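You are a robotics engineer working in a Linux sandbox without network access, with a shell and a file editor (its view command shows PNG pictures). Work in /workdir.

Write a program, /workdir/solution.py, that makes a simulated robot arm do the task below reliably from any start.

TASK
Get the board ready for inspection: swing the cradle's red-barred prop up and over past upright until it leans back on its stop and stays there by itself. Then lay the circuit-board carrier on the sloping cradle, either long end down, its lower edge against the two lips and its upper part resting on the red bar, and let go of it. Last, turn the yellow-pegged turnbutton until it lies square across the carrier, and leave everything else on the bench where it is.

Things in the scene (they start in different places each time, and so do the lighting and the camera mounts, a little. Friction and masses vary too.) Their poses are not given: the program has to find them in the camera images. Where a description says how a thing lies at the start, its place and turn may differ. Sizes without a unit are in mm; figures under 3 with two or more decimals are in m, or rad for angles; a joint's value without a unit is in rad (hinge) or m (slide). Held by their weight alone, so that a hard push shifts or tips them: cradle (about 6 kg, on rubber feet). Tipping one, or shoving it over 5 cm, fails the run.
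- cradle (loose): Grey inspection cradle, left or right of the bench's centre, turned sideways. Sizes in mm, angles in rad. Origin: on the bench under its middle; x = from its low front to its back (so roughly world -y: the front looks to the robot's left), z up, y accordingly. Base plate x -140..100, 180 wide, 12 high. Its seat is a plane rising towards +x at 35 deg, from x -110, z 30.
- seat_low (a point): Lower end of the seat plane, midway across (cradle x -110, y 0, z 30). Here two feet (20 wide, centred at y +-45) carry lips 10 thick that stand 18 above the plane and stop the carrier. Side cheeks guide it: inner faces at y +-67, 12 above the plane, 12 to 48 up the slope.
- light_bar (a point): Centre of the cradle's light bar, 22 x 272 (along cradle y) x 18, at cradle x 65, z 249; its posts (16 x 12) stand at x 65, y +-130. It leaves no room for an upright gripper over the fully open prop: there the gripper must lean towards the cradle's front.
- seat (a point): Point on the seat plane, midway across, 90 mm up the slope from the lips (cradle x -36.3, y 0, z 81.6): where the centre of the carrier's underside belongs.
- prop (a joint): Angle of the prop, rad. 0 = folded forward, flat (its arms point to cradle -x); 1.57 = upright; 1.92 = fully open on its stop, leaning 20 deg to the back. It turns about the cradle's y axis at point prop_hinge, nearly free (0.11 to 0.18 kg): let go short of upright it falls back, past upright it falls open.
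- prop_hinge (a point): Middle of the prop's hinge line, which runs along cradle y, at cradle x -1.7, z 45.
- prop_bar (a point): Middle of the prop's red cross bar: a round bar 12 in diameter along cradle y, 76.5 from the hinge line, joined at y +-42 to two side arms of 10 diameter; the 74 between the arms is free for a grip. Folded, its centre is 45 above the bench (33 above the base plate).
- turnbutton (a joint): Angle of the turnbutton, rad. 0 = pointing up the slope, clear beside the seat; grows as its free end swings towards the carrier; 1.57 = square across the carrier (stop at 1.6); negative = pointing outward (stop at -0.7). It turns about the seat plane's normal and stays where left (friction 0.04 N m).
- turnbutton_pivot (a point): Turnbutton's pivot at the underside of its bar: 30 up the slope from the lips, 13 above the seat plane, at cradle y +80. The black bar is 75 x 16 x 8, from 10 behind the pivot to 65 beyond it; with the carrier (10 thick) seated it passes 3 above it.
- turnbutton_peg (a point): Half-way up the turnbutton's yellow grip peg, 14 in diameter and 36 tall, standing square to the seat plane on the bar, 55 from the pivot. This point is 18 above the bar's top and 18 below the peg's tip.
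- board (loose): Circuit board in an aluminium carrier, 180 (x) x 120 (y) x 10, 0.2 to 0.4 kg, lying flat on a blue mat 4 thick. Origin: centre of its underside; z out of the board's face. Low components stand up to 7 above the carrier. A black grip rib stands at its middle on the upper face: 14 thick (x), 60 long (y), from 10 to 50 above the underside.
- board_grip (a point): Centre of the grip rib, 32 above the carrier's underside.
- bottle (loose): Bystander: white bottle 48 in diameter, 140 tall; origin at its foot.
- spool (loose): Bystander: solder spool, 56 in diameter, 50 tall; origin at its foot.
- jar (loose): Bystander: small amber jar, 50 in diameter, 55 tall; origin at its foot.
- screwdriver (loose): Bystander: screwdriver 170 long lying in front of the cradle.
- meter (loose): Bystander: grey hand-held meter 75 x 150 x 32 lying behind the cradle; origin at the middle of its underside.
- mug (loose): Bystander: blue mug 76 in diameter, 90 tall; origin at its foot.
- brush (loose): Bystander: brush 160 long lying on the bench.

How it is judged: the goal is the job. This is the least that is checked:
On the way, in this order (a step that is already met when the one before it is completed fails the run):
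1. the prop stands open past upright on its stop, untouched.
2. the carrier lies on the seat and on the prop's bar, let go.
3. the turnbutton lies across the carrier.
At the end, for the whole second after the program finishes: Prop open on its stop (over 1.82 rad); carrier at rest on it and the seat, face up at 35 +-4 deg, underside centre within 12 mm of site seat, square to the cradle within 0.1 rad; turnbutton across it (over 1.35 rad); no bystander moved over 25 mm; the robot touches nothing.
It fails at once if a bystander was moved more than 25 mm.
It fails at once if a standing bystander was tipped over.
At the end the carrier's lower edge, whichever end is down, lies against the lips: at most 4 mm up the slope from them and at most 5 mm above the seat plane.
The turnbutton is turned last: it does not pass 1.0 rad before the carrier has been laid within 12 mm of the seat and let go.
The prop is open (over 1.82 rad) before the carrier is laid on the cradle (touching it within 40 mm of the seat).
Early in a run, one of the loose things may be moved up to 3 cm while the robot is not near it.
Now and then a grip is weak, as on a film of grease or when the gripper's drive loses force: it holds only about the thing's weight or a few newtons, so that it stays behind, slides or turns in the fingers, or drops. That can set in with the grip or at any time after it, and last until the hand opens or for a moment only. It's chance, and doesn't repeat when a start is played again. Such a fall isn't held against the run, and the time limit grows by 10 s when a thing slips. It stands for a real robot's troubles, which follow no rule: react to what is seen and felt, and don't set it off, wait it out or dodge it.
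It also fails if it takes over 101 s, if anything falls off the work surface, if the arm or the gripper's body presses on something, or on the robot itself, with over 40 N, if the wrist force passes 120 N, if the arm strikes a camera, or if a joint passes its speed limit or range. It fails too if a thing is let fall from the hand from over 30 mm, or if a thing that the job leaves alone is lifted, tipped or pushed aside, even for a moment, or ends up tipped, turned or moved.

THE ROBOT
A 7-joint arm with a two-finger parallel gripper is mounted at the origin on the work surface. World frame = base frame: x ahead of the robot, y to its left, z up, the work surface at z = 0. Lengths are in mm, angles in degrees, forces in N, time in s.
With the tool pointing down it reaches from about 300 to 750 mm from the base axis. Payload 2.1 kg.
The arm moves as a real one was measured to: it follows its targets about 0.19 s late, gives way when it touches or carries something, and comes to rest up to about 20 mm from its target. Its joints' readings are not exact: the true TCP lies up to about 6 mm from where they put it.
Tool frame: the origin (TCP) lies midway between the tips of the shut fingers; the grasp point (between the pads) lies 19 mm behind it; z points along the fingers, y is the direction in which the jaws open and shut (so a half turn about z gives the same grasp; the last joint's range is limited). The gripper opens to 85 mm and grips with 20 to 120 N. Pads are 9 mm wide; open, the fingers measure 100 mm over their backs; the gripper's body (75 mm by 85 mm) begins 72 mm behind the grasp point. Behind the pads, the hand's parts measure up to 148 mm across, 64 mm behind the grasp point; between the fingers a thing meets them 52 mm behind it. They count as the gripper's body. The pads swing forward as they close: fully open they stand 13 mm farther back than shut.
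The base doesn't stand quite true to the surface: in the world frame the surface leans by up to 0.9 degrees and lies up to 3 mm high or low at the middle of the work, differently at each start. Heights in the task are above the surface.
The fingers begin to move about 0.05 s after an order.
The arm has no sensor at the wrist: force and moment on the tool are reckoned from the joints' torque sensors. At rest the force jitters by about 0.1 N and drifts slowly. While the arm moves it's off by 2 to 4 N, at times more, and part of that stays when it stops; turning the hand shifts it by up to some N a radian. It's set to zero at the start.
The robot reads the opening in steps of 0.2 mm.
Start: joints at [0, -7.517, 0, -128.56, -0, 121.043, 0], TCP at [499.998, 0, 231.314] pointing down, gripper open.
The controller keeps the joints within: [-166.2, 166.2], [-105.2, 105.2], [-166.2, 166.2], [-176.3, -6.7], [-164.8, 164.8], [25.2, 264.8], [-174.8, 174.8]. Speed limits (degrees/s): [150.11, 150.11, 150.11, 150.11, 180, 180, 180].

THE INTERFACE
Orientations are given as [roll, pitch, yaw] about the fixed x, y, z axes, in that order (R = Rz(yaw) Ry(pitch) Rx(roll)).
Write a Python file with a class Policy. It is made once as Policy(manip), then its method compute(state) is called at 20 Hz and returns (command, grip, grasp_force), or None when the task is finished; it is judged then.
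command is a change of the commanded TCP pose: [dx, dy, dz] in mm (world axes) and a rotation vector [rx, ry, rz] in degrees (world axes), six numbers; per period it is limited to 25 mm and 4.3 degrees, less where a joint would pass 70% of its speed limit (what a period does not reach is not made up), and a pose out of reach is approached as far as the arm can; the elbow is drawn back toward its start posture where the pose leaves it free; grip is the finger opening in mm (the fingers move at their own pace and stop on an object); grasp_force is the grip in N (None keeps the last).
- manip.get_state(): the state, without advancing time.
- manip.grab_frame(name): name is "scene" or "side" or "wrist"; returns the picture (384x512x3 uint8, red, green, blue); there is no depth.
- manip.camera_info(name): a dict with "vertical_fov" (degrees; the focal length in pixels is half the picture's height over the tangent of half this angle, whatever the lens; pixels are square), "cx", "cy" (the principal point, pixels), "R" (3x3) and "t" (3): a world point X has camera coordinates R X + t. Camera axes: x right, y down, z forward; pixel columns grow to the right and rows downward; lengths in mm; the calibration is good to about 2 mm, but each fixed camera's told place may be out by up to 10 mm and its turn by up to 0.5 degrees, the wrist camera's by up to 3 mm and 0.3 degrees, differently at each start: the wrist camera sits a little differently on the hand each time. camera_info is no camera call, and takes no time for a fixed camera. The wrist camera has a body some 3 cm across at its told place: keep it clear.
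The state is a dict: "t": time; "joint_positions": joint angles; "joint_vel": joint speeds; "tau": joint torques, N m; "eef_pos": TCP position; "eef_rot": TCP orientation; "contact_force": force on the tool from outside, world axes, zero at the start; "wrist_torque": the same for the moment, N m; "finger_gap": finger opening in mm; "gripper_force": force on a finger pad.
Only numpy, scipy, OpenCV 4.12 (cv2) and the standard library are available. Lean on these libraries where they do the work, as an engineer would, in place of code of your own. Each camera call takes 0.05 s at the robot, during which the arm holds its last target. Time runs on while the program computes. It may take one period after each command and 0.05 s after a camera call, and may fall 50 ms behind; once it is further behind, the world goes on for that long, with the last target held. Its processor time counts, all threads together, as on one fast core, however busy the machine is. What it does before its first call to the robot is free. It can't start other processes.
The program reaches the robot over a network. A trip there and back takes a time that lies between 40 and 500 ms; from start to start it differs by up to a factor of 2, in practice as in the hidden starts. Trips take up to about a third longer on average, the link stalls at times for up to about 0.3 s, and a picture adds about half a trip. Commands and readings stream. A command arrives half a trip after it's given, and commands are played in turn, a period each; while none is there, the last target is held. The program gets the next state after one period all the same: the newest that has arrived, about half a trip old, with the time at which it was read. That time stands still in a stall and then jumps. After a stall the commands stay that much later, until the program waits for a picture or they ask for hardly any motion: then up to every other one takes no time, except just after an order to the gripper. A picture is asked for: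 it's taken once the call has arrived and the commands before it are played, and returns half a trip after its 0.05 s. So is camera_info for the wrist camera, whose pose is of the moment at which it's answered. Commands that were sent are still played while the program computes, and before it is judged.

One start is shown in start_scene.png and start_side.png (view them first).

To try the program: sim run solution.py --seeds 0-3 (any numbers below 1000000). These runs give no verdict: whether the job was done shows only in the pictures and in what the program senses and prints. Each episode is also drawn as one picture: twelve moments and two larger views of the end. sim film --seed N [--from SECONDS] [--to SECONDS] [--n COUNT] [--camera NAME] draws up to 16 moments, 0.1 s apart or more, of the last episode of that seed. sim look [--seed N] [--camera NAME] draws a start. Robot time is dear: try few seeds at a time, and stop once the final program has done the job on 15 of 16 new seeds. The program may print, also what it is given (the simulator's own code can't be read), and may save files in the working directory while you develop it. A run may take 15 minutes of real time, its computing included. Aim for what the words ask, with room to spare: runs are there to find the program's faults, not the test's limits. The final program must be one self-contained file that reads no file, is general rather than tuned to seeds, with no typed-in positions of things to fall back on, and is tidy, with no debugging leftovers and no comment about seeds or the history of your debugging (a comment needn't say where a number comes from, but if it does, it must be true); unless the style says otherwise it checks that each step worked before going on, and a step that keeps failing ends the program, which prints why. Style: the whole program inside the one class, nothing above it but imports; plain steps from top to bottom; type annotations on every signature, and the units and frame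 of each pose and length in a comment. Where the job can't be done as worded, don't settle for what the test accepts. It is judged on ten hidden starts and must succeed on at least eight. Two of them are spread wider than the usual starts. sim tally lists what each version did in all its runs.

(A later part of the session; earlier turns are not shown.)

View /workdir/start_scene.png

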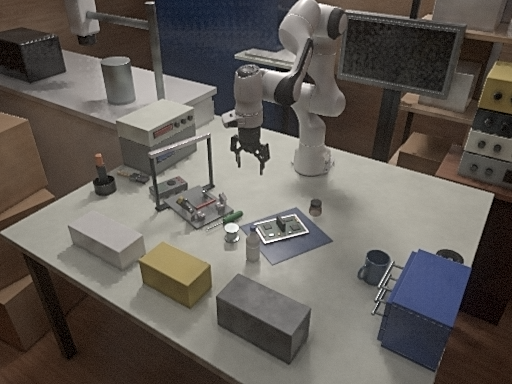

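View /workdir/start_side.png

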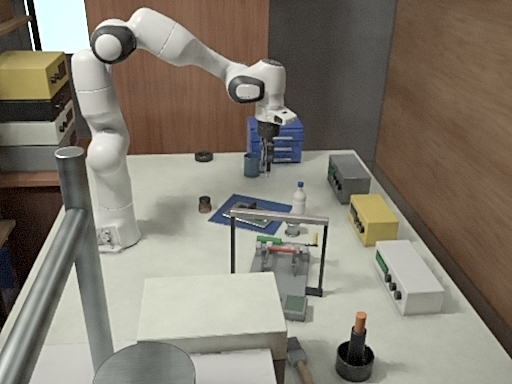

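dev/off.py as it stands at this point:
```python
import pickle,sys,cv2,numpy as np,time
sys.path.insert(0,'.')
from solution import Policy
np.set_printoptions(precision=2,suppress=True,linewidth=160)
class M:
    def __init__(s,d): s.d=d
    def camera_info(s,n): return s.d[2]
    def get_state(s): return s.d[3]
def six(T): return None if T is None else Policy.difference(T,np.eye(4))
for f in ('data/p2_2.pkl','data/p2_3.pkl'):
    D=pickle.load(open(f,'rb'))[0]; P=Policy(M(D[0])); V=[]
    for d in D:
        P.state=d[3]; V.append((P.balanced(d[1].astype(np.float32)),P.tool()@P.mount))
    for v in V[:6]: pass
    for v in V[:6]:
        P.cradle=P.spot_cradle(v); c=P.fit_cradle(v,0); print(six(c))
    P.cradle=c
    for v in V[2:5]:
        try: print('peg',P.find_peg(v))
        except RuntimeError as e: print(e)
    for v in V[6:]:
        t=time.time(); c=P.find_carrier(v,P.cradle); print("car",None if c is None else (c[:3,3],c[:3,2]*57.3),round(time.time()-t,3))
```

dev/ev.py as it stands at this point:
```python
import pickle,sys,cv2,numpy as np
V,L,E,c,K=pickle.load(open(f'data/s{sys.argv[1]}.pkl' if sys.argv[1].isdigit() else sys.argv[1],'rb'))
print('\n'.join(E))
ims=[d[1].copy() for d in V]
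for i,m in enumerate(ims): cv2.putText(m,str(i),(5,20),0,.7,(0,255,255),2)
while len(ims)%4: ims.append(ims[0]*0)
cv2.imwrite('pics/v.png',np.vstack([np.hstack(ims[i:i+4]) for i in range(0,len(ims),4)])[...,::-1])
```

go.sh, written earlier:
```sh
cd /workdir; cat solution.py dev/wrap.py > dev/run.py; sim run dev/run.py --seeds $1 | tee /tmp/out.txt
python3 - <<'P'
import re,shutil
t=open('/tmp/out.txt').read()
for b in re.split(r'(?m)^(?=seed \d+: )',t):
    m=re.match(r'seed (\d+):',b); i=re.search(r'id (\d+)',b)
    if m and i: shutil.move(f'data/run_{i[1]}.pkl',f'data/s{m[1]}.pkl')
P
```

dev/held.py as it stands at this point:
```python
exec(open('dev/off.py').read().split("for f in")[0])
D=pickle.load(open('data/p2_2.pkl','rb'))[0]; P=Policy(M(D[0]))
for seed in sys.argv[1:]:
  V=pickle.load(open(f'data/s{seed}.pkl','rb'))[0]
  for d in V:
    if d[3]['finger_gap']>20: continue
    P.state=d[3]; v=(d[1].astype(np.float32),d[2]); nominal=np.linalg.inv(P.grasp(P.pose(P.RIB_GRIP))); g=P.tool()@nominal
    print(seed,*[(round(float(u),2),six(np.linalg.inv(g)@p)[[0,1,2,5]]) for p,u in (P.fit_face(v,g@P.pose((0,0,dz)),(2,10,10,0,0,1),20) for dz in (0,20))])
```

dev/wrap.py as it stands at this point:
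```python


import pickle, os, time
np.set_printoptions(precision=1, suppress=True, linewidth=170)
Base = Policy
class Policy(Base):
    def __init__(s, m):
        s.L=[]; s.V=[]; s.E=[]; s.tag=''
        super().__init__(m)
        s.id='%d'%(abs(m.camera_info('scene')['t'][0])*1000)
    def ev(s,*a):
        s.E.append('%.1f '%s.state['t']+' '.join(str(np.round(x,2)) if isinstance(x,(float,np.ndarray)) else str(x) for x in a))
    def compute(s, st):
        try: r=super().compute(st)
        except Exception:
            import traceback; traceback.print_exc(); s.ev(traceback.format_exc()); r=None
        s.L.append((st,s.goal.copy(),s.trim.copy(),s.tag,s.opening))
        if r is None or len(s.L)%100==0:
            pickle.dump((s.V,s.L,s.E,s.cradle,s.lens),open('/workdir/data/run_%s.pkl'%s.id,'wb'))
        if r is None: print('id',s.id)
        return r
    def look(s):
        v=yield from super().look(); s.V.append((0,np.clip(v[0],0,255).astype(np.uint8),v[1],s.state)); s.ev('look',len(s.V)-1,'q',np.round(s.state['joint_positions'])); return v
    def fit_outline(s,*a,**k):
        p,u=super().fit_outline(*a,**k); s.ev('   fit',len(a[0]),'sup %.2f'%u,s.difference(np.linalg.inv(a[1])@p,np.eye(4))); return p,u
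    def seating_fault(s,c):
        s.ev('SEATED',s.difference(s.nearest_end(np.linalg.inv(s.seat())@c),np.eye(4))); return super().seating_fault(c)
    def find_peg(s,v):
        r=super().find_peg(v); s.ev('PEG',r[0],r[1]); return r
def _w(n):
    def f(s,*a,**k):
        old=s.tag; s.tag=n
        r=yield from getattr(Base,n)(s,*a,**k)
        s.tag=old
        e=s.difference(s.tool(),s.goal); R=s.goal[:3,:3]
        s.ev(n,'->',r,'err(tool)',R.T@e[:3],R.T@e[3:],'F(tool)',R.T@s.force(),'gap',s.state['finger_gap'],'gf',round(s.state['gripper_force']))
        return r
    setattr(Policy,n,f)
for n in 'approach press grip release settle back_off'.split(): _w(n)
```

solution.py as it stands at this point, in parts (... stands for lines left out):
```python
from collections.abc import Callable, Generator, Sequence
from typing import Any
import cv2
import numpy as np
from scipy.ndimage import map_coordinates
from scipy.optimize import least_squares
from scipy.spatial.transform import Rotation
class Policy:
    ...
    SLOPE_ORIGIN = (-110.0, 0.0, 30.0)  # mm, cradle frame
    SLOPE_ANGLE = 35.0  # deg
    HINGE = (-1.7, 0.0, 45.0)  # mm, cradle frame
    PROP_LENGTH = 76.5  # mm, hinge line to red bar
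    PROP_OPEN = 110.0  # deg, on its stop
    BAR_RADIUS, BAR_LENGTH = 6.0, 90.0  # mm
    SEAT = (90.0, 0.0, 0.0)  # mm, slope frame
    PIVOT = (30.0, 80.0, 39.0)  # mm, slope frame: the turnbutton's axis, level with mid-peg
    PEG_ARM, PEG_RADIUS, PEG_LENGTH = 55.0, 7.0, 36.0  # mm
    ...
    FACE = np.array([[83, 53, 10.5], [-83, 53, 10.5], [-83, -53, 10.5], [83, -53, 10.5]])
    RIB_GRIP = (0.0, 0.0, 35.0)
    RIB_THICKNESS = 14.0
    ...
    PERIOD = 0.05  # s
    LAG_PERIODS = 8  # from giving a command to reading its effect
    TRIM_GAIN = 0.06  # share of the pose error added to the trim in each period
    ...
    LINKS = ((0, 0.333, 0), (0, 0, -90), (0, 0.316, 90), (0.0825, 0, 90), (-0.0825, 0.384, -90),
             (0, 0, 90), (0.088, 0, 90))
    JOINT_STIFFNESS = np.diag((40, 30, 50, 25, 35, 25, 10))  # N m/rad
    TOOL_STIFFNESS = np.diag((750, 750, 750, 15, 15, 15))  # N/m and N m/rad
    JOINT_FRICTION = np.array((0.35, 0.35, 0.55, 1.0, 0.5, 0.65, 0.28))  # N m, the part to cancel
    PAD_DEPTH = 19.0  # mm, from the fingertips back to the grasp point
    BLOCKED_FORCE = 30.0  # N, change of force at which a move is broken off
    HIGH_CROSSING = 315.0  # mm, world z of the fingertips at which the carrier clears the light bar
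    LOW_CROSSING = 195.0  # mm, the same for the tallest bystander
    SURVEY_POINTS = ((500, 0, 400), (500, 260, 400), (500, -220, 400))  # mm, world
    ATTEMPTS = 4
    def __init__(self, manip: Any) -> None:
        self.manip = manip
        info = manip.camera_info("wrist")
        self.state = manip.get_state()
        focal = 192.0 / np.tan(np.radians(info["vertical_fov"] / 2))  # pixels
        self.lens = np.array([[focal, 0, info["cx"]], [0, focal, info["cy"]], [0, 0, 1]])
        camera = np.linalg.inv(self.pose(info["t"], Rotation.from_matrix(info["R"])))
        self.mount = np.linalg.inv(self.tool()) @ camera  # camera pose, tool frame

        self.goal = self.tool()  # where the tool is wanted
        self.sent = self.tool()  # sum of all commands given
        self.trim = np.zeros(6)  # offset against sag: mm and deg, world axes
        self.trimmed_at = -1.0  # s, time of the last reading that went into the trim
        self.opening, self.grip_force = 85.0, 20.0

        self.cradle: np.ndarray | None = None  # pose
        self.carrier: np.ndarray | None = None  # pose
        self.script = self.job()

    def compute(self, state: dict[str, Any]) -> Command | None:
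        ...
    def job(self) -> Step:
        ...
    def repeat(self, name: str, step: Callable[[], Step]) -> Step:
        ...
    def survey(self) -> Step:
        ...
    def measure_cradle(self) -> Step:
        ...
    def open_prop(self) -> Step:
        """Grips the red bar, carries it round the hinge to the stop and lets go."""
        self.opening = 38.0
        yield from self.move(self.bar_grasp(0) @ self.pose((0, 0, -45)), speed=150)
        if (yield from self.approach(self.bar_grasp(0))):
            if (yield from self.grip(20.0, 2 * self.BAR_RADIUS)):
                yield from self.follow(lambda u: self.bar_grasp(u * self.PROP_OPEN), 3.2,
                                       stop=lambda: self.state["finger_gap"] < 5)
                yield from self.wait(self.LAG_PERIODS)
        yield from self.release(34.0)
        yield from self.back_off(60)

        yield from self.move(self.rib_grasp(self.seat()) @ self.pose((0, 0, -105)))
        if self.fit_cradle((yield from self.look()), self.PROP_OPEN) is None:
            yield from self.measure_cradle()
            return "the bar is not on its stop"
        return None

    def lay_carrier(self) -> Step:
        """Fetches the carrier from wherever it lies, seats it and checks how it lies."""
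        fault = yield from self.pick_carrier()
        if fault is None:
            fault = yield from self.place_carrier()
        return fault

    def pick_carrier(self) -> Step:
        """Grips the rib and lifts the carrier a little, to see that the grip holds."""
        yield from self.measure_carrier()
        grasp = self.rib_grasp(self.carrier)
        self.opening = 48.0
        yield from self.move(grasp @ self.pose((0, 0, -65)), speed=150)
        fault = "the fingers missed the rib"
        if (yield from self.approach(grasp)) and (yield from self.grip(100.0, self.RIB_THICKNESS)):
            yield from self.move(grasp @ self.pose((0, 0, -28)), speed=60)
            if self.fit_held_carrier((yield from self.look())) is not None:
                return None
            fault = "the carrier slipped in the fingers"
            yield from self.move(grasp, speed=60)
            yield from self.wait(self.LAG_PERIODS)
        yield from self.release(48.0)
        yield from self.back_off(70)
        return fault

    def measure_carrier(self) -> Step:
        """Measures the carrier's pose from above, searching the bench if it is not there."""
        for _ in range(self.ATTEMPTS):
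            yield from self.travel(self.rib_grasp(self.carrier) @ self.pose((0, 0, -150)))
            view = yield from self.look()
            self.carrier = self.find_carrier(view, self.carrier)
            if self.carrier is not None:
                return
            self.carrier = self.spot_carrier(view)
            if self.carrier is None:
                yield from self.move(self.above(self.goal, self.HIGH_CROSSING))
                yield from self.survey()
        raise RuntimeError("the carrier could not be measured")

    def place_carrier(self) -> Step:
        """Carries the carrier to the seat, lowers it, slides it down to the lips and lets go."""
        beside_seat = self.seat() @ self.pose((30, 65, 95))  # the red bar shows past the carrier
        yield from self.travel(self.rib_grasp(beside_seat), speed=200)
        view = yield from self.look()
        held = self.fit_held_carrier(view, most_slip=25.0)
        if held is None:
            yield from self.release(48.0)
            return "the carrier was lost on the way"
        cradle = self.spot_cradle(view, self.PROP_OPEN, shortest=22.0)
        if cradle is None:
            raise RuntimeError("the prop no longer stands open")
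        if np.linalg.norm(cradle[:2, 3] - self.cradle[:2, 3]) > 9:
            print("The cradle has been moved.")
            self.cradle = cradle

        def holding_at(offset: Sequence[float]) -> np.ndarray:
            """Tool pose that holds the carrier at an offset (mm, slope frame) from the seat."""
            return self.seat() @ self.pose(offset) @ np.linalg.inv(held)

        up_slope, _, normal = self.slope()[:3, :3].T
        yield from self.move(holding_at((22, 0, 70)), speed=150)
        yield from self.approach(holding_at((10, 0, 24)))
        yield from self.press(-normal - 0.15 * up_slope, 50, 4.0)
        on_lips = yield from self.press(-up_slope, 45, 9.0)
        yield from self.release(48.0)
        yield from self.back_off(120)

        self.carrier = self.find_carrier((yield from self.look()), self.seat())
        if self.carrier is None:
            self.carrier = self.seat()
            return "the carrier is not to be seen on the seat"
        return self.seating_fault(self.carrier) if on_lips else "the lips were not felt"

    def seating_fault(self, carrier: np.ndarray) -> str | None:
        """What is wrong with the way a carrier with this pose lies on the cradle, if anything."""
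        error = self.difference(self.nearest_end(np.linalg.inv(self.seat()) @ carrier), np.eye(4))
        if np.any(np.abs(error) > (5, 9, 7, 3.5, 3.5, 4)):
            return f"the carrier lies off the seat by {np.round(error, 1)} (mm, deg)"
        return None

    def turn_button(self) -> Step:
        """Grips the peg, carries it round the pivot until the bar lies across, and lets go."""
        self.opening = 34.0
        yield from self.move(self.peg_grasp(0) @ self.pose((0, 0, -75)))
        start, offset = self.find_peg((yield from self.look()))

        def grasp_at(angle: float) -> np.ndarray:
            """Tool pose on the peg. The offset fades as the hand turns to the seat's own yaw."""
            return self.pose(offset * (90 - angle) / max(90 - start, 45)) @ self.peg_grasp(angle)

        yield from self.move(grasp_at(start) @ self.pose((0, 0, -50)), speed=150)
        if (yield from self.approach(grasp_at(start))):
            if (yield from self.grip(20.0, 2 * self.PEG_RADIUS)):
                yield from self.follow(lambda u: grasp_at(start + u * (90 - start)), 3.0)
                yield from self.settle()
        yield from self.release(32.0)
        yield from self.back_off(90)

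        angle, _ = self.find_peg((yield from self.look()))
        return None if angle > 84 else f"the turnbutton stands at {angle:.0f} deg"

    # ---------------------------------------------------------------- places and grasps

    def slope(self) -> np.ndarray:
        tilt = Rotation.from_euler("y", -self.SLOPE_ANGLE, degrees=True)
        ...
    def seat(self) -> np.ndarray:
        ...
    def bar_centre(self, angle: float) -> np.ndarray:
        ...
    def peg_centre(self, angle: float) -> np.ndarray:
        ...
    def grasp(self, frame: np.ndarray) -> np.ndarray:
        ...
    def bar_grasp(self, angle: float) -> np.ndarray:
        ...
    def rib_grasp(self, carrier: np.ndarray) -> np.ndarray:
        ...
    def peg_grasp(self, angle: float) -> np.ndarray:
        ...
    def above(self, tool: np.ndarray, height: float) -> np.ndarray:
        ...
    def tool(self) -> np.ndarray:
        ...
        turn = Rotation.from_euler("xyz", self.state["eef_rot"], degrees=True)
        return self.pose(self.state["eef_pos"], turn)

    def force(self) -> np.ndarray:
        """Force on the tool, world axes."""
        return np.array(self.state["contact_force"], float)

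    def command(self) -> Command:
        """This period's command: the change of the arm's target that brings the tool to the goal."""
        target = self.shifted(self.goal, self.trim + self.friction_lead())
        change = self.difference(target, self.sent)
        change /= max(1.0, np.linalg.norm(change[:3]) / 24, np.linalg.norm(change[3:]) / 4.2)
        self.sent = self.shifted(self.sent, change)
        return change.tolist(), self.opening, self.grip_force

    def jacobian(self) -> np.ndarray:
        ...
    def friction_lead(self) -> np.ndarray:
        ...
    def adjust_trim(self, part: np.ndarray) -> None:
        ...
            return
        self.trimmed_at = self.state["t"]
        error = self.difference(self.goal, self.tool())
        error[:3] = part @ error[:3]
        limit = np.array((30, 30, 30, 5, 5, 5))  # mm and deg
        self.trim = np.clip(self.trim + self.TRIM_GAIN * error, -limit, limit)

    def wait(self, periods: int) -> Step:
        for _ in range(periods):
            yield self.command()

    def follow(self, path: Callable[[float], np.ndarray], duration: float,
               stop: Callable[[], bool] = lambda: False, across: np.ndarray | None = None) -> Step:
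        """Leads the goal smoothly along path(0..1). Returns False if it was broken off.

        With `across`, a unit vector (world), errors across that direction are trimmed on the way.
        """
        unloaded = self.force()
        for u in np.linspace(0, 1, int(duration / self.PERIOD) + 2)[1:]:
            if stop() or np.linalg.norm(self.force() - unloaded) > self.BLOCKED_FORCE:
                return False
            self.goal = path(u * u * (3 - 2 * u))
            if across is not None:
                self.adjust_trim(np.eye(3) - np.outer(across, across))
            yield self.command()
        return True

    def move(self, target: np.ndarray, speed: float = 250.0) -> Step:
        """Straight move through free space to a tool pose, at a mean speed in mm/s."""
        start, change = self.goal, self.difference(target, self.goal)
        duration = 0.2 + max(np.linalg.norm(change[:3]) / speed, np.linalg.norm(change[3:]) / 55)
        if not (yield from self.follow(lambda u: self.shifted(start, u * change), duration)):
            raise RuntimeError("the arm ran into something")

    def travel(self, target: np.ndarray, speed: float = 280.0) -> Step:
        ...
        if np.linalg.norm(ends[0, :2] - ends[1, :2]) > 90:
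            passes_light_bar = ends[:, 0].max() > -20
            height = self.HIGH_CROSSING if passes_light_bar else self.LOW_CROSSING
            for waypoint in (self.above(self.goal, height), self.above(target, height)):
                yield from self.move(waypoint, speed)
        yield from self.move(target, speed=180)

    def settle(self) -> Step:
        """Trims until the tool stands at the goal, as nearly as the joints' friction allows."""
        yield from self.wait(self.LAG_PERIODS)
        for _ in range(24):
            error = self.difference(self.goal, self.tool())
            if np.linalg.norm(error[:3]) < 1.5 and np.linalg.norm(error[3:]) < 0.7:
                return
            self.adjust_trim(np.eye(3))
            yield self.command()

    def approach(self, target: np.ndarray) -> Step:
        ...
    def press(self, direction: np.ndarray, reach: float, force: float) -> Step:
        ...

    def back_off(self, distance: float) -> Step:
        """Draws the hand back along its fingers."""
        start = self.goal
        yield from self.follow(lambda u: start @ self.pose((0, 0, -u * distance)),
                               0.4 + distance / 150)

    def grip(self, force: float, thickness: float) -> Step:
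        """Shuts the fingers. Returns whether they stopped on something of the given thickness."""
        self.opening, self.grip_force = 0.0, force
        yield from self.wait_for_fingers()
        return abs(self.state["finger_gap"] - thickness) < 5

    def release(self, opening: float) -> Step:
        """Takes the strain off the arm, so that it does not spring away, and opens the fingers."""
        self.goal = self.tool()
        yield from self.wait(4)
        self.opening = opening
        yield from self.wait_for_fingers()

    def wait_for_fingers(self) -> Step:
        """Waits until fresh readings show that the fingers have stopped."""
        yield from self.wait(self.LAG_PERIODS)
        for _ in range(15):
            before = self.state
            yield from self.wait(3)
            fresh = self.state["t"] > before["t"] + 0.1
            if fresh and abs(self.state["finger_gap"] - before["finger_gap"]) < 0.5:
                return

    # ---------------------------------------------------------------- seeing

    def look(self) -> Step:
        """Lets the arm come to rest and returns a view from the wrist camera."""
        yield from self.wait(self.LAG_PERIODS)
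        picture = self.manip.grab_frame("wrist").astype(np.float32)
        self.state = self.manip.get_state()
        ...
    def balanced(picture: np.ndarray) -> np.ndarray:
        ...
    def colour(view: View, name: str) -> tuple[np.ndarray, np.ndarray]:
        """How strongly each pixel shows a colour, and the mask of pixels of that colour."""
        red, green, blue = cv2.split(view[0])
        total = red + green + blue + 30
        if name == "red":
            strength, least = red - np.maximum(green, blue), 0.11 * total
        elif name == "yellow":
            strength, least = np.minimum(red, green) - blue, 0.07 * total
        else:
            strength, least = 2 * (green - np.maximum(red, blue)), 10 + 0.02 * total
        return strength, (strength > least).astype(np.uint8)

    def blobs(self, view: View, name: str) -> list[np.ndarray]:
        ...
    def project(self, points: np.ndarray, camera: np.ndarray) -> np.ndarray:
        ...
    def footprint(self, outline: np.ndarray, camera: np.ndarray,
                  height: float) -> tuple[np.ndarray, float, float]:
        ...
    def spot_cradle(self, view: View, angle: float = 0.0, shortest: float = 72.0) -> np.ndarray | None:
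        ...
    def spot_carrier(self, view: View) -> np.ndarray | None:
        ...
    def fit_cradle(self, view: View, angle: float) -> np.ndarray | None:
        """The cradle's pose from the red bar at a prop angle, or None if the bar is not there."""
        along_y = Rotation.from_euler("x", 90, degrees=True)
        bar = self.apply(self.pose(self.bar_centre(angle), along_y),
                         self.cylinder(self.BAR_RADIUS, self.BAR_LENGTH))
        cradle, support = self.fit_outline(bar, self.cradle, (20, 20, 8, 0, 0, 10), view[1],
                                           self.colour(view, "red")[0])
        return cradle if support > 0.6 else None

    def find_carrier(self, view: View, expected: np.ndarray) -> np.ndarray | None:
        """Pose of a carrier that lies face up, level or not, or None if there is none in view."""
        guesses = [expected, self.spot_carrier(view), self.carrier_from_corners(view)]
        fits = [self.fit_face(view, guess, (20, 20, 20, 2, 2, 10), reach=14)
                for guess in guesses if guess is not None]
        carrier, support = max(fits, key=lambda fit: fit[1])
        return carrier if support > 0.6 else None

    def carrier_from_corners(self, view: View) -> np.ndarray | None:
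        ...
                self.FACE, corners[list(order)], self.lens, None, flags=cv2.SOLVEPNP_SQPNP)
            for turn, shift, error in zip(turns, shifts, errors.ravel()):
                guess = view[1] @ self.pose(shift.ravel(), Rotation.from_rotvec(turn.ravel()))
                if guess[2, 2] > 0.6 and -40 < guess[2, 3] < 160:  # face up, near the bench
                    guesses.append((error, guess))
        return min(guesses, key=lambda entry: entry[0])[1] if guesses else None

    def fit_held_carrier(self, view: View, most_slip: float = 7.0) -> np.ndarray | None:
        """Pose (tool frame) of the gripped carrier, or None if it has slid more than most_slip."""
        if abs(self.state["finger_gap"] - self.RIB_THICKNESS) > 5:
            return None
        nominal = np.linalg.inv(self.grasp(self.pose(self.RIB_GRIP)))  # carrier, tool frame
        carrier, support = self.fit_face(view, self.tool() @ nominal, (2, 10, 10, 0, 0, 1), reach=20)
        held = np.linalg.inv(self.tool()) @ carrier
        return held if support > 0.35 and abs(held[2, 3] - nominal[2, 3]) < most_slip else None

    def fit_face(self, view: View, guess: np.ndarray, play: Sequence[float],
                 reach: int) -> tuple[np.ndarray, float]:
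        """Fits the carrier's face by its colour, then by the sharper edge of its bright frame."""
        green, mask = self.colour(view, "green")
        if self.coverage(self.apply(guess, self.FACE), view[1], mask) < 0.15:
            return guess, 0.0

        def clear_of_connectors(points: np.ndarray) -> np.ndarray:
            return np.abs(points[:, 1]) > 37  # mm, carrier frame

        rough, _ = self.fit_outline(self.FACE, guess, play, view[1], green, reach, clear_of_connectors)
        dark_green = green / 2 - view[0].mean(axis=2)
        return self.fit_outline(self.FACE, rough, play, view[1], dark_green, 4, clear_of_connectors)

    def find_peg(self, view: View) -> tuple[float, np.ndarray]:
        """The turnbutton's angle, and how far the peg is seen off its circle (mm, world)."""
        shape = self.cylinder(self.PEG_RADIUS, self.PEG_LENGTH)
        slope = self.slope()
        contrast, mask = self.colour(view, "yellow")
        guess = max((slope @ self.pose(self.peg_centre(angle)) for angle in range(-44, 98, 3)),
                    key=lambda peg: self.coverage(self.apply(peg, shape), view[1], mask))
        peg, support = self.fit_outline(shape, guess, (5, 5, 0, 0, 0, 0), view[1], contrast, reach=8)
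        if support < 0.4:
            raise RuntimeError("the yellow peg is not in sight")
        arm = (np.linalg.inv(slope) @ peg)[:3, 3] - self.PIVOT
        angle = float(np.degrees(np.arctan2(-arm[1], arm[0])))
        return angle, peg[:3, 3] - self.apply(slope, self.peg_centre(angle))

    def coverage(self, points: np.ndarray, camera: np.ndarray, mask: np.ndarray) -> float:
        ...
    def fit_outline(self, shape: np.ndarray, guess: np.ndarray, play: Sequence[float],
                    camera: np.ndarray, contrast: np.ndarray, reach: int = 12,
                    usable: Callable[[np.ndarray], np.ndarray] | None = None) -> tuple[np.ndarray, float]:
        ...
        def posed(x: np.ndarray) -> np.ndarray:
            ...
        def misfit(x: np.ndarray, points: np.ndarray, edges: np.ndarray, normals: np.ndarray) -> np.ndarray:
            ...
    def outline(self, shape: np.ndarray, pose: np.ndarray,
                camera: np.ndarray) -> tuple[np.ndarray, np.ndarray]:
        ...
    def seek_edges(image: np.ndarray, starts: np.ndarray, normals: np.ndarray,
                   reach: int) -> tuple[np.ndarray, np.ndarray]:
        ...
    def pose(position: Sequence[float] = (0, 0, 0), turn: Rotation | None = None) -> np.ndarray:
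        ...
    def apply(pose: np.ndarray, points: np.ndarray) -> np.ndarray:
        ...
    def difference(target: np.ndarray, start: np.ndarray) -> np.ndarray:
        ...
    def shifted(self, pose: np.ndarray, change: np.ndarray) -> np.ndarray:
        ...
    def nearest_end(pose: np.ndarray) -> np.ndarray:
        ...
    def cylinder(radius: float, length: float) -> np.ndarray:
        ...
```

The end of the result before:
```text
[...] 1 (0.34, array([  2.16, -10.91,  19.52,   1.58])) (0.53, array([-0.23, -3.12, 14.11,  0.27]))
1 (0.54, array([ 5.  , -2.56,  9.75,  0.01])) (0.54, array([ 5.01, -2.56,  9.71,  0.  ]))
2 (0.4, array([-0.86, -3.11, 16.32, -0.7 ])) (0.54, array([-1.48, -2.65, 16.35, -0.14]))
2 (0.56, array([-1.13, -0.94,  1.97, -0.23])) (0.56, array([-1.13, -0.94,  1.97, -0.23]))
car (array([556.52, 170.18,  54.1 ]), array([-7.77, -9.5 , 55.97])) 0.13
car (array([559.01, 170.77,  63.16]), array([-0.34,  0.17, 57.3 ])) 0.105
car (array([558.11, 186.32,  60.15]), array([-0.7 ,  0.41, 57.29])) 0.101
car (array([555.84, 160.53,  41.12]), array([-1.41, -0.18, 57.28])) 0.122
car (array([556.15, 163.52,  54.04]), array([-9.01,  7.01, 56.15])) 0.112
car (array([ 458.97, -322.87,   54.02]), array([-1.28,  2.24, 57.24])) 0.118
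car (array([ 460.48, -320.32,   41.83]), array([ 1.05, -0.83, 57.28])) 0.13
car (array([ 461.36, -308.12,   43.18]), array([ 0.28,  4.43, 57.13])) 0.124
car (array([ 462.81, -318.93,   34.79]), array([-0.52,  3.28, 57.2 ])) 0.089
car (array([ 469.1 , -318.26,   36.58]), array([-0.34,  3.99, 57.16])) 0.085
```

```bash
cd /workdir; python3 - <<'E'
s=open('solution.py').read()
i=s.index('        rough, _ = self.fit_outline'); j=s.index('    def find_peg')
s=s[:i]+'''        patches = np.zeros_like(green)
        for outline in self.blobs(view, "green"):
            cv2.fillConvexPoly(patches, outline.astype(np.int32), 100.0)
        rough, _ = self.fit_outline(self.FACE, guess, play, view[1], patches, reach, clear_of_connectors)

        # Glare can wash out part of the green, so the guess is tried as it stands too.
        dark_green = green - view[0].mean(axis=2)
        fits = [self.fit_outline(self.FACE, start, play, view[1], dark_green, 6, clear_of_connectors)
                for start in (rough, guess)]
        return max(fits, key=lambda fit: fit[1])

'''+s[j:]
s=s.replace('2 * (green - np.maximum(red, blue)), 10 + 0.02 * total','green - np.maximum(red, blue), 5 + 0.01 * total')
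open('solution.py','w').write(s)
E
python3 dev/held.py 0 1 2; python3 dev/off.py | grep car
```

```text
0 (0.6, array([-1.01,  0.74,  2.97,  0.2 ])) (0.56, array([-2.51, -0.78, 15.76,  0.2 ]))
0 (0.59, array([-1.34,  0.7 ,  3.06,  0.24])) (0.58, array([-1.35,  0.7 ,  3.07,  0.25]))
1 (0.65, array([ -5.77,  -0.08, -16.06,   0.22])) (0.58, array([ 1.68, -1.8 ,  1.44,  0.27]))
1 (0.64, array([ -6.36,   0.15, -16.44,   0.05])) (0.58, array([ 1.58, -1.74,  1.68, -0.02]))
2 (0.6, array([-0.92, -1.04,  1.41, -0.13])) (0.6, array([-0.92, -1.04,  1.41, -0.13]))
2 (0.66, array([ -8.98,   1.08, -16.53,  -0.2 ])) (0.56, array([-1.13, -0.94,  1.97, -0.23]))
car (array([567.51, 173.05,   2.4 ]), array([-0.15,  1.73, 57.27])) 0.119
car (array([566.05, 174.57,   3.84]), array([-0.46,  0.81, 57.29])) 0.106
car (array([566.01, 173.38,   2.15]), array([ 0.97,  2.33, 57.24])) 0.134
car (array([565.72, 175.64,   4.04]), array([-0.37,  0.56, 57.3 ])) 0.162
car (array([562.59, 176.66,   4.28]), array([ 0.14,  0.62, 57.3 ])) 0.167
car (array([ 468.81, -317.69,   -1.87]), array([-0.76,  3.24, 57.2 ])) 0.142
car (array([ 469.38, -314.62,   -0.71]), array([-1.24,  2.02, 57.25])) 0.148
car (array([ 469.31, -316.23,    1.21]), array([-2.17, -0.77, 57.25])) 0.116
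car (array([ 468.51, -314.35,    0.22]), array([-0.75,  1.24, 57.28])) 0.123
car (array([ 468.13, -314.14,    0.84]), array([-0.75,  1.07, 57.29])) 0.119
```

```bash
cd /workdir; python3 - <<'E'
s=open('solution.py').read()
def rep(a,b):
    global s
    assert a in s,a
    s=s.replace(a,b)
rep('''        def clear_of_connectors(points: np.ndarray) -> np.ndarray:
            return np.abs(points[:, 1]) > 37  # mm, carrier frame
''','''        def usable(points: np.ndarray) -> np.ndarray:
            """Connectors hide the middle of each end; the hand hides a held carrier's far side."""
            return (points[:, 1] < -37) | ((points[:, 1] > 37) & (not held))  # mm, carrier frame
''')
rep('clear_of_connectors','usable')
rep('''    def fit_face(self, view: View, guess: np.ndarray, play: Sequence[float],
                 reach: int) -> tuple[np.ndarray, float]:''','''    def fit_face(self, view: View, guess: np.ndarray, held: bool = False) -> tuple[np.ndarray, float]:''')
rep('''        patches = np.zeros_like(green)''','''        play = (3, 10, 10, 0, 0, 1) if held else (20, 20, 20, 2, 2, 10)
        patches = np.zeros_like(green)''')
rep('patches, reach, usable','patches, 24, usable')
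rep('guess, (20, 20, 20, 2, 2, 10), reach=14)','guess)'); rep(', (2, 10, 10, 0, 0, 1), reach=20)',', held=True)')
rep('support > 0.35','support > 0.6')
open('solution.py','w').write(s)
E
sed -i 's/,(2,10,10,0,0,1),20)/,True)/' dev/held.py; python3 dev/held.py 0 1 2; python3 dev/off.py | grep car
```

```text
0 (1.0, array([-1.01,  0.79,  2.44,  0.2 ])) (1.0, array([-1.01,  0.79,  2.44,  0.2 ]))
0 (1.0, array([-1.26,  0.72,  2.79,  0.22])) (1.0, array([-1.26,  0.72,  2.79,  0.22]))
1 (1.0, array([ 1.77, -1.78,  1.07,  0.23])) (1.0, array([ 1.77, -1.78,  1.07,  0.23]))
1 (1.0, array([ 1.54, -1.73,  1.45, -0.01])) (1.0, array([ 1.54, -1.73,  1.45, -0.01]))
2 (1.0, array([-0.91, -1.02,  1.12, -0.13])) (1.0, array([-0.91, -1.02,  1.12, -0.13]))
2 (1.0, array([-0.81, -0.85,  1.06, -0.24])) (1.0, array([-0.81, -0.85,  1.06, -0.24]))
car (array([567.51, 173.05,   2.4 ]), array([-0.16,  1.73, 57.27])) 0.112
car (array([566.05, 174.57,   3.84]), array([-0.46,  0.81, 57.29])) 0.108
car (array([566.01, 173.38,   2.15]), array([ 0.97,  2.33, 57.24])) 0.129
car (array([565.72, 175.65,   4.03]), array([-0.37,  0.55, 57.3 ])) 0.168
car (array([562.59, 176.66,   4.28]), array([ 0.14,  0.62, 57.3 ])) 0.168
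car (array([ 468.81, -317.69,   -1.9 ]), array([-0.83,  3.23, 57.2 ])) 0.14
car (array([ 469.38, -314.62,   -0.71]), array([-1.24,  2.02, 57.25])) 0.138
car (array([ 469.31, -316.23,    1.21]), array([-2.17, -0.77, 57.25])) 0.11
car (array([ 468.51, -314.35,    0.22]), array([-0.75,  1.24, 57.28])) 0.119
car (array([ 468.13, -314.14,    0.84]), array([-0.75,  1.07, 57.29])) 0.113
```

```bash
cd /workdir; python3 - <<'E'
s=open('solution.py').read()
def rep(a,b):
    global s
    assert a in s,a
    s=s.replace(a,b)
def between(a,b,new):
    global s
    i=s.index(a); j=s.index(b,i); s=s[:i]+new+s[j:]
between('    def lay_carrier','    def seating_fault','''    def lay_carrier(self) -> Step:
        """Fetches the carrier from wherever it lies and seats it."""
        yield from self.measure_carrier()
        for step in (self.pick_carrier, self.carry_carrier, self.seat_carrier):
            fault = yield from step()
            if fault is not None:
                return fault
        return None

    def measure_carrier(self) -> Step:
        """Measures the carrier's pose from above, searching the bench if it is not there."""
        for attempt in range(self.ATTEMPTS):
            if self.carrier is None:
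                yield from self.move(self.above(self.goal, self.HIGH_CROSSING))
                yield from self.survey()
            yield from self.travel(self.rib_grasp(self.carrier) @ self.pose((15 * attempt, 0, -150)))
            view = yield from self.look()
            self.carrier = self.find_carrier(view, self.carrier)
            if self.carrier is not None:
                return
            self.carrier = self.spot_carrier(view)
        raise RuntimeError("the carrier could not be measured")

    def pick_carrier(self) -> Step:
        """Grips the rib and lifts the carrier a little, to see that the grip holds."""
        grasp = self.rib_grasp(self.carrier)
        self.opening = 48.0
        yield from self.move(grasp @ self.pose((0, 0, -65)), speed=150)
        fault = "the fingers missed the rib"
        if (yield from self.approach(grasp)) and (yield from self.grip(100.0, self.RIB_THICKNESS)):
            yield from self.move(grasp @ self.pose((0, 0, -24)), speed=60)
            self.held = self.fit_held_carrier((yield from self.look()), most_slip=6.0)
            if self.held is not None:
                return None
            fault = "the carrier slipped in the fingers"
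            if not self.hand_empty():
                yield from self.press(grasp[:3, 2], 26, 3.0)
        yield from self.release(48.0)
        yield from self.back_off(70)
        return fault

    def carry_carrier(self) -> Step:
        """Brings the carrier over the seat, and looks again at it and at the cradle."""
        yield from self.back_off(75)
        beside_seat = self.seat() @ self.pose((30, 65, 95))  # the red bar shows past the carrier
        yield from self.travel(self.rib_grasp(beside_seat), speed=200, stop=self.hand_empty)
        view = yield from self.look()
        if self.hand_empty():
            self.opening, self.carrier = 48.0, None
            return "the carrier dropped on the way"
        held = self.fit_held_carrier(view, most_slip=30.0)
        if held is not None:
            self.held = held
        cradle = self.spot_cradle(view, self.PROP_OPEN, shortest=22.0)
        if cradle is not None and 9 < np.linalg.norm(cradle[:2, 3] - self.cradle[:2, 3]) < 45:
            print("The cradle has been moved.")
            self.cradle = cradle
        return None

    def seat_carrier(self) -> Step:
        """Lowers the carrier, slides it down to the lips, lets go and checks how it lies."""

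        def holding_at(offset: Sequence[float]) -> np.ndarray:
            """Tool pose that holds the carrier at an offset (mm, slope frame) from the seat."""
            return self.seat() @ self.pose(offset) @ np.linalg.inv(self.held)

        up_slope, _, normal = self.slope()[:3, :3].T
        yield from self.move(holding_at((24, 0, 80)), speed=150)
        yield from self.approach(holding_at((11, 0, 24)))
        on_lips = False
        if not self.hand_empty():
            yield from self.press(-normal - 0.15 * up_slope, 50, 4.0)
            on_lips = yield from self.press(-up_slope, 45, 9.0)
        yield from self.release(48.0)
        yield from self.back_off(120)

        view = yield from self.look()
        self.carrier = self.find_carrier(view, self.seat())
        if self.carrier is None:
            return "the carrier is not to be seen on the seat"
        return self.seating_fault(self.carrier) if on_lips else "the lips were not felt"

''')
rep('stop=lambda: self.state["finger_gap"] < 5)','stop=self.hand_empty)')
rep('''        self.script = self.job()''','''        self.held: np.ndarray | None = None  # pose of the gripped carrier, tool frame
        self.button = 0.0  # deg, the turnbutton's angle as last seen
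        self.script = self.job()''')
rep('self.peg_grasp(0) @','self.peg_grasp(self.button) @')
rep('''        angle, _ = self.find_peg((yield from self.look()))
        return None if angle > 84 else f"the turnbutton stands at {angle:.0f} deg"''','''        self.button, _ = self.find_peg((yield from self.look()))
        return None if self.button > 84 else f"the turnbutton stands at {self.button:.0f} deg"''')
rep('start + u * (90 - start)), 3.0)','start + u * (91 - start)), 3.0)')
rep('most_slip: float = 7.0','most_slip: float')
rep('''        if abs(self.state["finger_gap"] - self.RIB_THICKNESS) > 5:''','''        if self.hand_empty():''')
rep('''    def command(self)''','''    def hand_empty(self) -> bool:
        """Whether the fingers have shut on nothing."""
        return self.state["finger_gap"] < 5

    def command(self)''')
between('    def move(self','    def settle','''    def move(self, target: np.ndarray, speed: float = 250.0,
             stop: Callable[[], bool] = lambda: False) -> Step:
        """Straight move through free space to a tool pose, at a mean speed in mm/s."""
        start, change = self.goal, self.difference(target, self.goal)
        duration = 0.2 + max(np.linalg.norm(change[:3]) / speed, np.linalg.norm(change[3:]) / 55)
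        arrived = yield from self.follow(lambda u: self.shifted(start, u * change), duration, stop)
        if not arrived and not stop():
            raise RuntimeError("the arm ran into something")

    def travel(self, target: np.ndarray, speed: float = 280.0,
               stop: Callable[[], bool] = lambda: False) -> Step:
        """Moves to a tool pose, crossing upright at a height that clears what stands in between."""
        ends = self.apply(np.linalg.inv(self.cradle), np.array([self.goal[:3, 3], target[:3, 3]]))
        if np.linalg.norm(ends[0, :2] - ends[1, :2]) > 90:
            passes_light_bar = ends[:, 0].max() > -20
            height = self.HIGH_CROSSING if passes_light_bar else self.LOW_CROSSING
            for waypoint in (self.above(self.goal, height), self.above(target, height)):
                yield from self.move(waypoint, speed, stop)
        yield from self.move(target, 180, stop)

''')
between('    def grip(self','    # ---------------------------------------------------------------- seeing','''    def grip(self, force: float, thickness: float) -> Step:
        """Shuts the fingers. Returns whether they stopped on something of the given thickness."""
        self.opening, self.grip_force = 0.0, force
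        yield from self.wait(50, until=lambda: self.state["finger_gap"] < thickness + 5)
        yield from self.wait(6)
        return abs(self.state["finger_gap"] - thickness) < 5

    def release(self, opening: float) -> Step:
        """Takes the strain off the arm, so that it does not spring away, and opens the fingers."""
        self.goal = self.tool()
        yield from self.wait(4)
        self.opening = opening
        yield from self.wait(50, until=lambda: self.state["finger_gap"] > opening - 3)

''')
between('    def wait(self','    def follow','''    def wait(self, periods: int, until: Callable[[], bool] = lambda: False) -> Step:
        for _ in range(periods):
            if until():
                return
            yield self.command()

''')
open('solution.py','w').write(s)
w=open('dev/wrap.py').read()
w=w.replace("s.ev('   fit',","0 and s.ev('   fit',")
w=w.replace("    def find_peg","""    def spot_cradle(s,v,*a,**k):
        r=super().spot_cradle(v,*a,**k)
        s.ev('CRADLE',None if r is None else s.difference(r if s.cradle is None else np.linalg.inv(s.cradle)@r,np.eye(4))); return r
    def fit_cradle(s,v,a):
        r=super().fit_cradle(v,a); s.ev('FITCRADLE',None if r is None else s.difference(np.linalg.inv(s.cradle)@r,np.eye(4))); return r
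    def find_carrier(s,v,e):
        r=super().find_carrier(v,e); s.ev('CARRIER',None if r is None else (r[:3,3],r[:2,2]*57.3,r[:3,3]-e[:3,3])); return r
    def fit_held_carrier(s,v,most_slip):
        r=super().fit_held_carrier(v,most_slip); s.ev('HELD',None if r is None else s.difference(s.grasp(s.pose(s.RIB_GRIP))@r,np.eye(4))); return r
    def find_peg""").replace(' settle back_off','')
open('dev/wrap.py','w').write(w)
E
bash dev/go.sh 3-6; for s in 3 4 5 6; do echo == $s; python3 dev/ev.py $s; done
```

```text
seed 3: ran (61.22 s, 0.56 s of it while the program computed)
  peaks (forces smoothed over 0.04 s; joint_speed as a share of its limit): {'wrist_N': 11.16, 'joint_speed': 0.45}
  printed:
    Done at 59.8 s.
    id 295417
seed 4: stopped at 101.01 s: out of time (101.01 s, 1.47 s of it while the program computed)
  peaks (forces smoothed over 0.04 s; joint_speed as a share of its limit): {'wrist_N': 13.03, 'joint_speed': 0.31}
  printed:
    The cradle has been moved.
    42.2 s, laying the carrier: the carrier lies off the seat by [-5.3  4.9 11.7 -0.6 -0.4  0.2] (mm, deg)
    63.0 s, laying the carrier: the carrier lies off the seat by [-5.1  4.9 11.9 -0.4 -0.2  0.2] (mm, deg)
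    84.6 s, laying the carrier: the carrier lies off the seat by [-5.3  4.5 11.8 -0.5 -0.1  0.3] (mm, deg)
seed 5: ran (51.43 s, 0.46 s of it while the program computed)
  peaks (forces smoothed over 0.04 s; joint_speed as a share of its limit): {'wrist_N': 13.29, 'joint_speed': 0.54}
  printed:
    Stopped at 49.7 s: the yellow peg is not in sight
    id 300003
seed 6: ran (56.63 s, 0.45 s of it while the program computed)
  peaks (forces smoothed over 0.04 s; joint_speed as a share of its limit): {'wrist_N': 12.06, 'joint_speed': 0.42}
  printed:
    Done at 55.2 s.
    id 271874
seed 3 drawn, picture: /workdir/pics/film_12_3.png
seed 4 drawn, picture: /workdir/pics/film_12_4.png
seed 5 drawn, picture: /workdir/pics/film_12_5.png
seed 6 drawn, picture: /workdir/pics/film_12_6.png
4 run
== 3
1.7 look 0 q [   0.  -11.    0. -107.   -0.   97.    0.]
1.7 CRADLE [433.7 248.6   0.    0.    0.  -85.9]
5.5 look 1 q [  35.   18.    9. -115.  -17.  122.   50.]
5.5 CRADLE [-6.2  1.2  0.   0.   0.  -0.2]
5.5 FITCRADLE [-0.8 -3.9  1.5  0.   0.  -1. ]
8.8 approach -> True err(tool) [-1.2  0.7  0.5] [-0.1 -0.2  0.1] F(tool) [-0.5 -0.4  2. ] gap 38.08 gf 0
9.5 grip -> True err(tool) [-1.6 -0.1 -0. ] [ 0.  -0.3  0. ] F(tool) [-1.2 -0.7  0.5] gap 10.23 gf 22
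13.8 release -> None err(tool) [-0.2 -1.9 -1.6] [ 0.1  0.2 -0.2] F(tool) [-0.6 -0.5  2. ] gap 31.18 gf 0
16.1 look 2 q [ 55.  29.  -4. -89. -21.  91.  53.]
16.1 FITCRADLE [ 3.1  1.  -0.1  0.   0.  -2.1]
21.4 look 3 q [ -12.    9.  -23. -119.    5.  126. -109.]
21.4 CARRIER (array([ 470. , -312.8,    0.5]), array([-0.9,  1. ]), array([ 0. ,  5.2, -4. ]))
25.0 approach -> True err(tool) [0.6 0.1 1.3] [ 0.2 -0.4 -0.1] F(tool) [-0.3 -2.4  1.1] gap 48.08 gf 0
25.8 grip -> True err(tool) [-1.1  0.8  1.4] [-0.1 -0.1 -0.2] F(tool) [-1.3 -2.1  0.6] gap 11.19 gf 98
27.1 look 4 q [ -30.   21.   -3. -126.    1.  148. -107.]
27.1 HELD [0.  1.8 3.8 0.  0.  0.1]
34.4 look 5 q [ 40.  35.   9. -81. -30.  88.  52.]
34.4 HELD [-0.1  1.9  3.8 -0.   0.   0.2]
34.4 CRADLE [ 2.1  0.6  0.   0.   0.  -2. ]
38.8 approach -> True err(tool) [-0.7 -0.1  1.7] [0.1 0.1 0.1] F(tool) [ 0.2 -2.1  5.2] gap 11.19 gf 98
41.1 press -> True err(tool) [  0.3   2.5 -12.2] [ 0.3  0.3 -0.1] F(tool) [-1.6 -1.6  0.6] gap 11.19 gf 99
42.7 press -> True err(tool) [  1.6  20.6 -12.9] [-0.3 -0.   0.2] F(tool) [-2.3  7.5 -3.4] gap 11.19 gf 99
43.4 release -> None err(tool) [ 1.   0.9 -1.4] [-0.4 -0.   0.2] F(tool) [-0.5 -0.5  2. ] gap 47.6 gf 0
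45.4 look 6 q [ 59.  29.  -8. -86. -19.  87.  53.]
45.4 CARRIER (array([432.7, 290.1,  81.8]), array([-2.7, 32.7]), array([ 4. , -1.5, -1.3]))
45.4 SEATED [ 0.7  3.9 -2.   1.1  0.1 -0.8]
48.2 look 7 q [ 49.  39.  -3. -74. -22.  87. -42.]
48.2 PEG 0.28 [ 0.1 -1.1  0.8]
52.1 approach -> True err(tool) [-2.4 -1.1 -2.2] [0.3 0.  0. ] F(tool) [ 1.2 -2.7  2.3] gap 34.03 gf 0
52.7 grip -> True err(tool) [-1.8 -1.1 -2. ] [ 0.1 -0.  -0. ] F(tool) [ 0.9 -3.4  2.2] gap 12.85 gf 21
58.0 release -> None err(tool) [ 0.7 -0.2 -0.2] [-0.2  0.2 -0.2] F(tool) [0.4 0.3 2.1] gap 31.89 gf 0
59.8 look 8 q [ 61.  41. -11. -75. -16.  89.  53.]
59.8 PEG 89.89 [-0.5 -0.   0. ]
== 4
== 5
1.7 look 0 q [   0.  -11.   -0. -107.    0.   97.    0.]
1.7 CRADLE None
3.7 look 1 q [ 16.   1.  12. -93.  -0.  95.  27.]
3.7 CRADLE [ 470.6  299.9    0.    -0.    -0.  -101. ]
6.8 look 2 q [ 39.  32.   4. -92. -12. 111.  59.]
6.8 CRADLE [ 0.7 -1.9  0.   0.   0.   0.8]
6.8 FITCRADLE [-1.1 -2.5  2.4  0.   0.   0.1]
9.4 approach -> True err(tool) [ 0.1  0.5 -0.1] [-0.1  0.1 -0.1] F(tool) [ 1.7 -1.2 -1. ] gap 38.08 gf 0
10.1 grip -> True err(tool) [-0.3  0.4 -0.1] [-0.1  0.   0. ] F(tool) [ 2.7 -2.4  0.4] gap 10.47 gf 20
14.4 release -> None err(tool) [ 0.  -0.9 -0.8] [ 0.   0.2 -0.1] F(tool) [ 1.3 -3.5  0.8] gap 33.8 gf 0
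16.6 look 3 q [ 52.  52.  -6. -50. -14.  73.  56.]
16.6 FITCRADLE [ 4.   2.6  0.9  0.   0.  -0.8]
21.8 look 4 q [ -13.   19.  -13. -105.    5.  123.    8.]
21.8 CARRIER (array([ 575.1, -263.1,   -1.9]), array([ 0.5, -0.4]), array([ 2.4,  3.1, -6.4]))
26.6 approach -> True err(tool) [ 1.  -0.6  1.7] [ 0.1  0.1 -0.1] F(tool) [ 2.8 -1.8 -0.5] gap 48.08 gf 0
27.3 grip -> True err(tool) [ 2.1 -1.4  0.2] [ 0.1  0.3 -0.1] F(tool) [ 3.  -1.6  2. ] gap 11.42 gf 98
28.6 look 5 q [ -23.   31.   -2. -108.    2.  139.   11.]
28.6 HELD [-0.8 -2.3  2.6 -0.   0.  -0.2]
35.9 look 6 q [ 44.  60.  -0. -34. -21.  68.  50.]
35.9 HELD [-1.1 -2.4  2.7 -0.  -0.  -0. ]
35.9 CRADLE None
40.2 approach -> True err(tool) [-1.4  1.2  0.8] [-0.   0.1 -0. ] F(tool) [ 1.3 -5.2  2.9] gap 11.42 gf 98
42.6 press -> True err(tool) [  1.9  -0.3 -15.1] [ 0.6  0.3 -0. ] F(tool) [-0.7 -3.6 -1.7] gap 11.42 gf 99
44.5 press -> True err(tool) [  1.5  25.6 -16.8] [-0.6 -0.   0.2] F(tool) [ 0.4  5.7 -5.5] gap 11.42 gf 99
45.3 release -> None err(tool) [ 0.2  0.2 -2. ] [-0.7 -0.1  0.1] F(tool) [ 0.8 -4.   1.1] gap 47.6 gf 0
47.3 look 7 q [ 53.  61. -12. -32. -11.  62.  53.]
47.3 CARRIER (array([475.9, 335.7,  84.2]), array([ 4.8, 32.6]), array([ 3.2, -1.1,  0.2]))
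47.3 SEATED [ 0.6  3.4 -0.1  1.  -0.1 -0.3]
50.0 look 8 q [ 48.  66. -15. -28.  -7.  63. -42.]
== 6
1.8 look 0 q [  -0.  -11.    0. -107.   -0.   97.   -0.]
1.8 CRADLE [ 475.5 -228.1    0.    -0.    -0.   -95.7]
4.6 look 1 q [  -7.    4.   -2. -137.  -23.  140.   14.]
4.6 CRADLE [-5.1  3.9  0.   0.   0.  -0.1]
4.6 FITCRADLE [-0.8 -3.   2.7  0.   0.   0.1]
7.6 approach -> True err(tool) [-0.9  0.3  0.6] [ 0.1 -0.3  0.1] F(tool) [-0.2  1.3  0.8] gap 38.08 gf 0
8.3 grip -> True err(tool) [ 0.9 -0.7  0.1] [-0.   0.2 -0.2] F(tool) [-1.8  0.5  1.3] gap 10.23 gf 22
12.6 release -> None err(tool) [ 0.4 -0.4  0. ] [ 0.   0.1 -0.1] F(tool) [-0.3  2.3  1.9] gap 33.8 gf 0
15.0 look 2 q [  -1.    1.    4. -130.  -41.  119.   33.]
15.0 FITCRADLE [ 3.8 -1.5 -0.6  0.   0.  -0. ]
18.3 look 3 q [  10.   -5.    8. -136.    1.  131.   11.]
18.3 CARRIER (array([460.7, 155.2,   8.1]), array([0.9, 1. ]), array([-1.2,  4.2,  3.6]))
22.3 approach -> True err(tool) [-0.9  0.1 -0.6] [-0.1 -0.4 -0.1] F(tool) [-2.  -1.3 -0.2] gap 48.08 gf 0
23.2 grip -> True err(tool) [ 3.   0.3 -1.7] [ 0.1  0.5 -0.1] F(tool) [-2.5 -0.4 -1.7] gap 10.95 gf 98
24.7 look 4 q [  17.   11.    2. -138.   -2.  148.   15.]
24.7 HELD [-1.1 -4.1  0.7 -0.  -0.  -0.1]
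29.7 look 5 q [   7.   10.   -7. -119.  -39.  119.   27.]
29.7 HELD [-1.2 -3.6 -3.  -0.  -0.   0.2]
29.7 CRADLE [ 3.2 -3.  -0.   0.   0.  -0.1]
34.0 approach -> True err(tool) [ 0.2 -3.5  1.8] [ 0.1 -0.1 -0.2] F(tool) [-0.   0.2  3.7] gap 10.47 gf 102
35.4 press -> True err(tool) [  4.8   4.2 -16.5] [-0.1  1.1  0.2] F(tool) [-2.4 -1.3 -0.9] gap 10.47 gf 103
37.6 press -> True err(tool) [-4.2 26.5 -1.2] [-0.7 -1.  -0.2] F(tool) [-0.9  7.7  3.9] gap 10.71 gf 103
38.4 release -> None err(tool) [-1.1  1.4  0.6] [ 0.2 -0.4  0.3] F(tool) [-0.4  0.7  3.4] gap 47.84 gf 0
40.4 look 6 q [   5.    1.   -0. -127.  -38.  113.   32.]
40.4 CARRIER (array([ 474.8, -185.8,   84.8]), array([ 4.2, 32.8]), array([-5.7,  0.5,  0.5]))
40.4 SEATED [ 0.3 -5.7  0.4 -1.  -0.3  0.2]
43.2 look 7 q [   2.   14.   -1. -115.  -38.  116.  -61.]
43.2 PEG 7.41 [-0.  -0.1  0.1]
47.0 approach -> True err(tool) [-0.9 -0.3 -1. ] [ 0.  -0.2  0.1] F(tool) [-3.3 -6.2  3.6] gap 34.03 gf 0
47.7 grip -> True err(tool) [-0.9  0.4 -0.3] [-0.1 -0.2  0.1] F(tool) [-3.4 -6.6  3.4] gap 12.85 gf 22
53.2 release -> None err(tool) [ 1.8 -2.5 -0.5] [0.3 0.2 0. ] F(tool) [0.1 0.6 2.6] gap 31.42 gf 0
55.2 look 8 q [  15.   11.   -8. -124.  -39.  120.   40.]
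55.2 PEG 88.29 [-2.7  0.2  0.1]
Traceback (most recent call last):
  File "/workdir/dev/ev.py", line 2, in <module>
    V,L,E,c,K=pickle.load(open(f'data/s{sys.argv[1]}.pkl' if sys.argv[1].isdigit() else sys.argv[1],'rb'))
                          ~~~~^^^^^^^^^^^^^^^^^^^^^^^^^^^^^^^^^^^^^^^^^^^^^^^^^^^^^^^^^^^^^^^^^^^^^^^^^^^
FileNotFoundError: [Errno 2] No such file or directory: 'data/s4.pkl'
```

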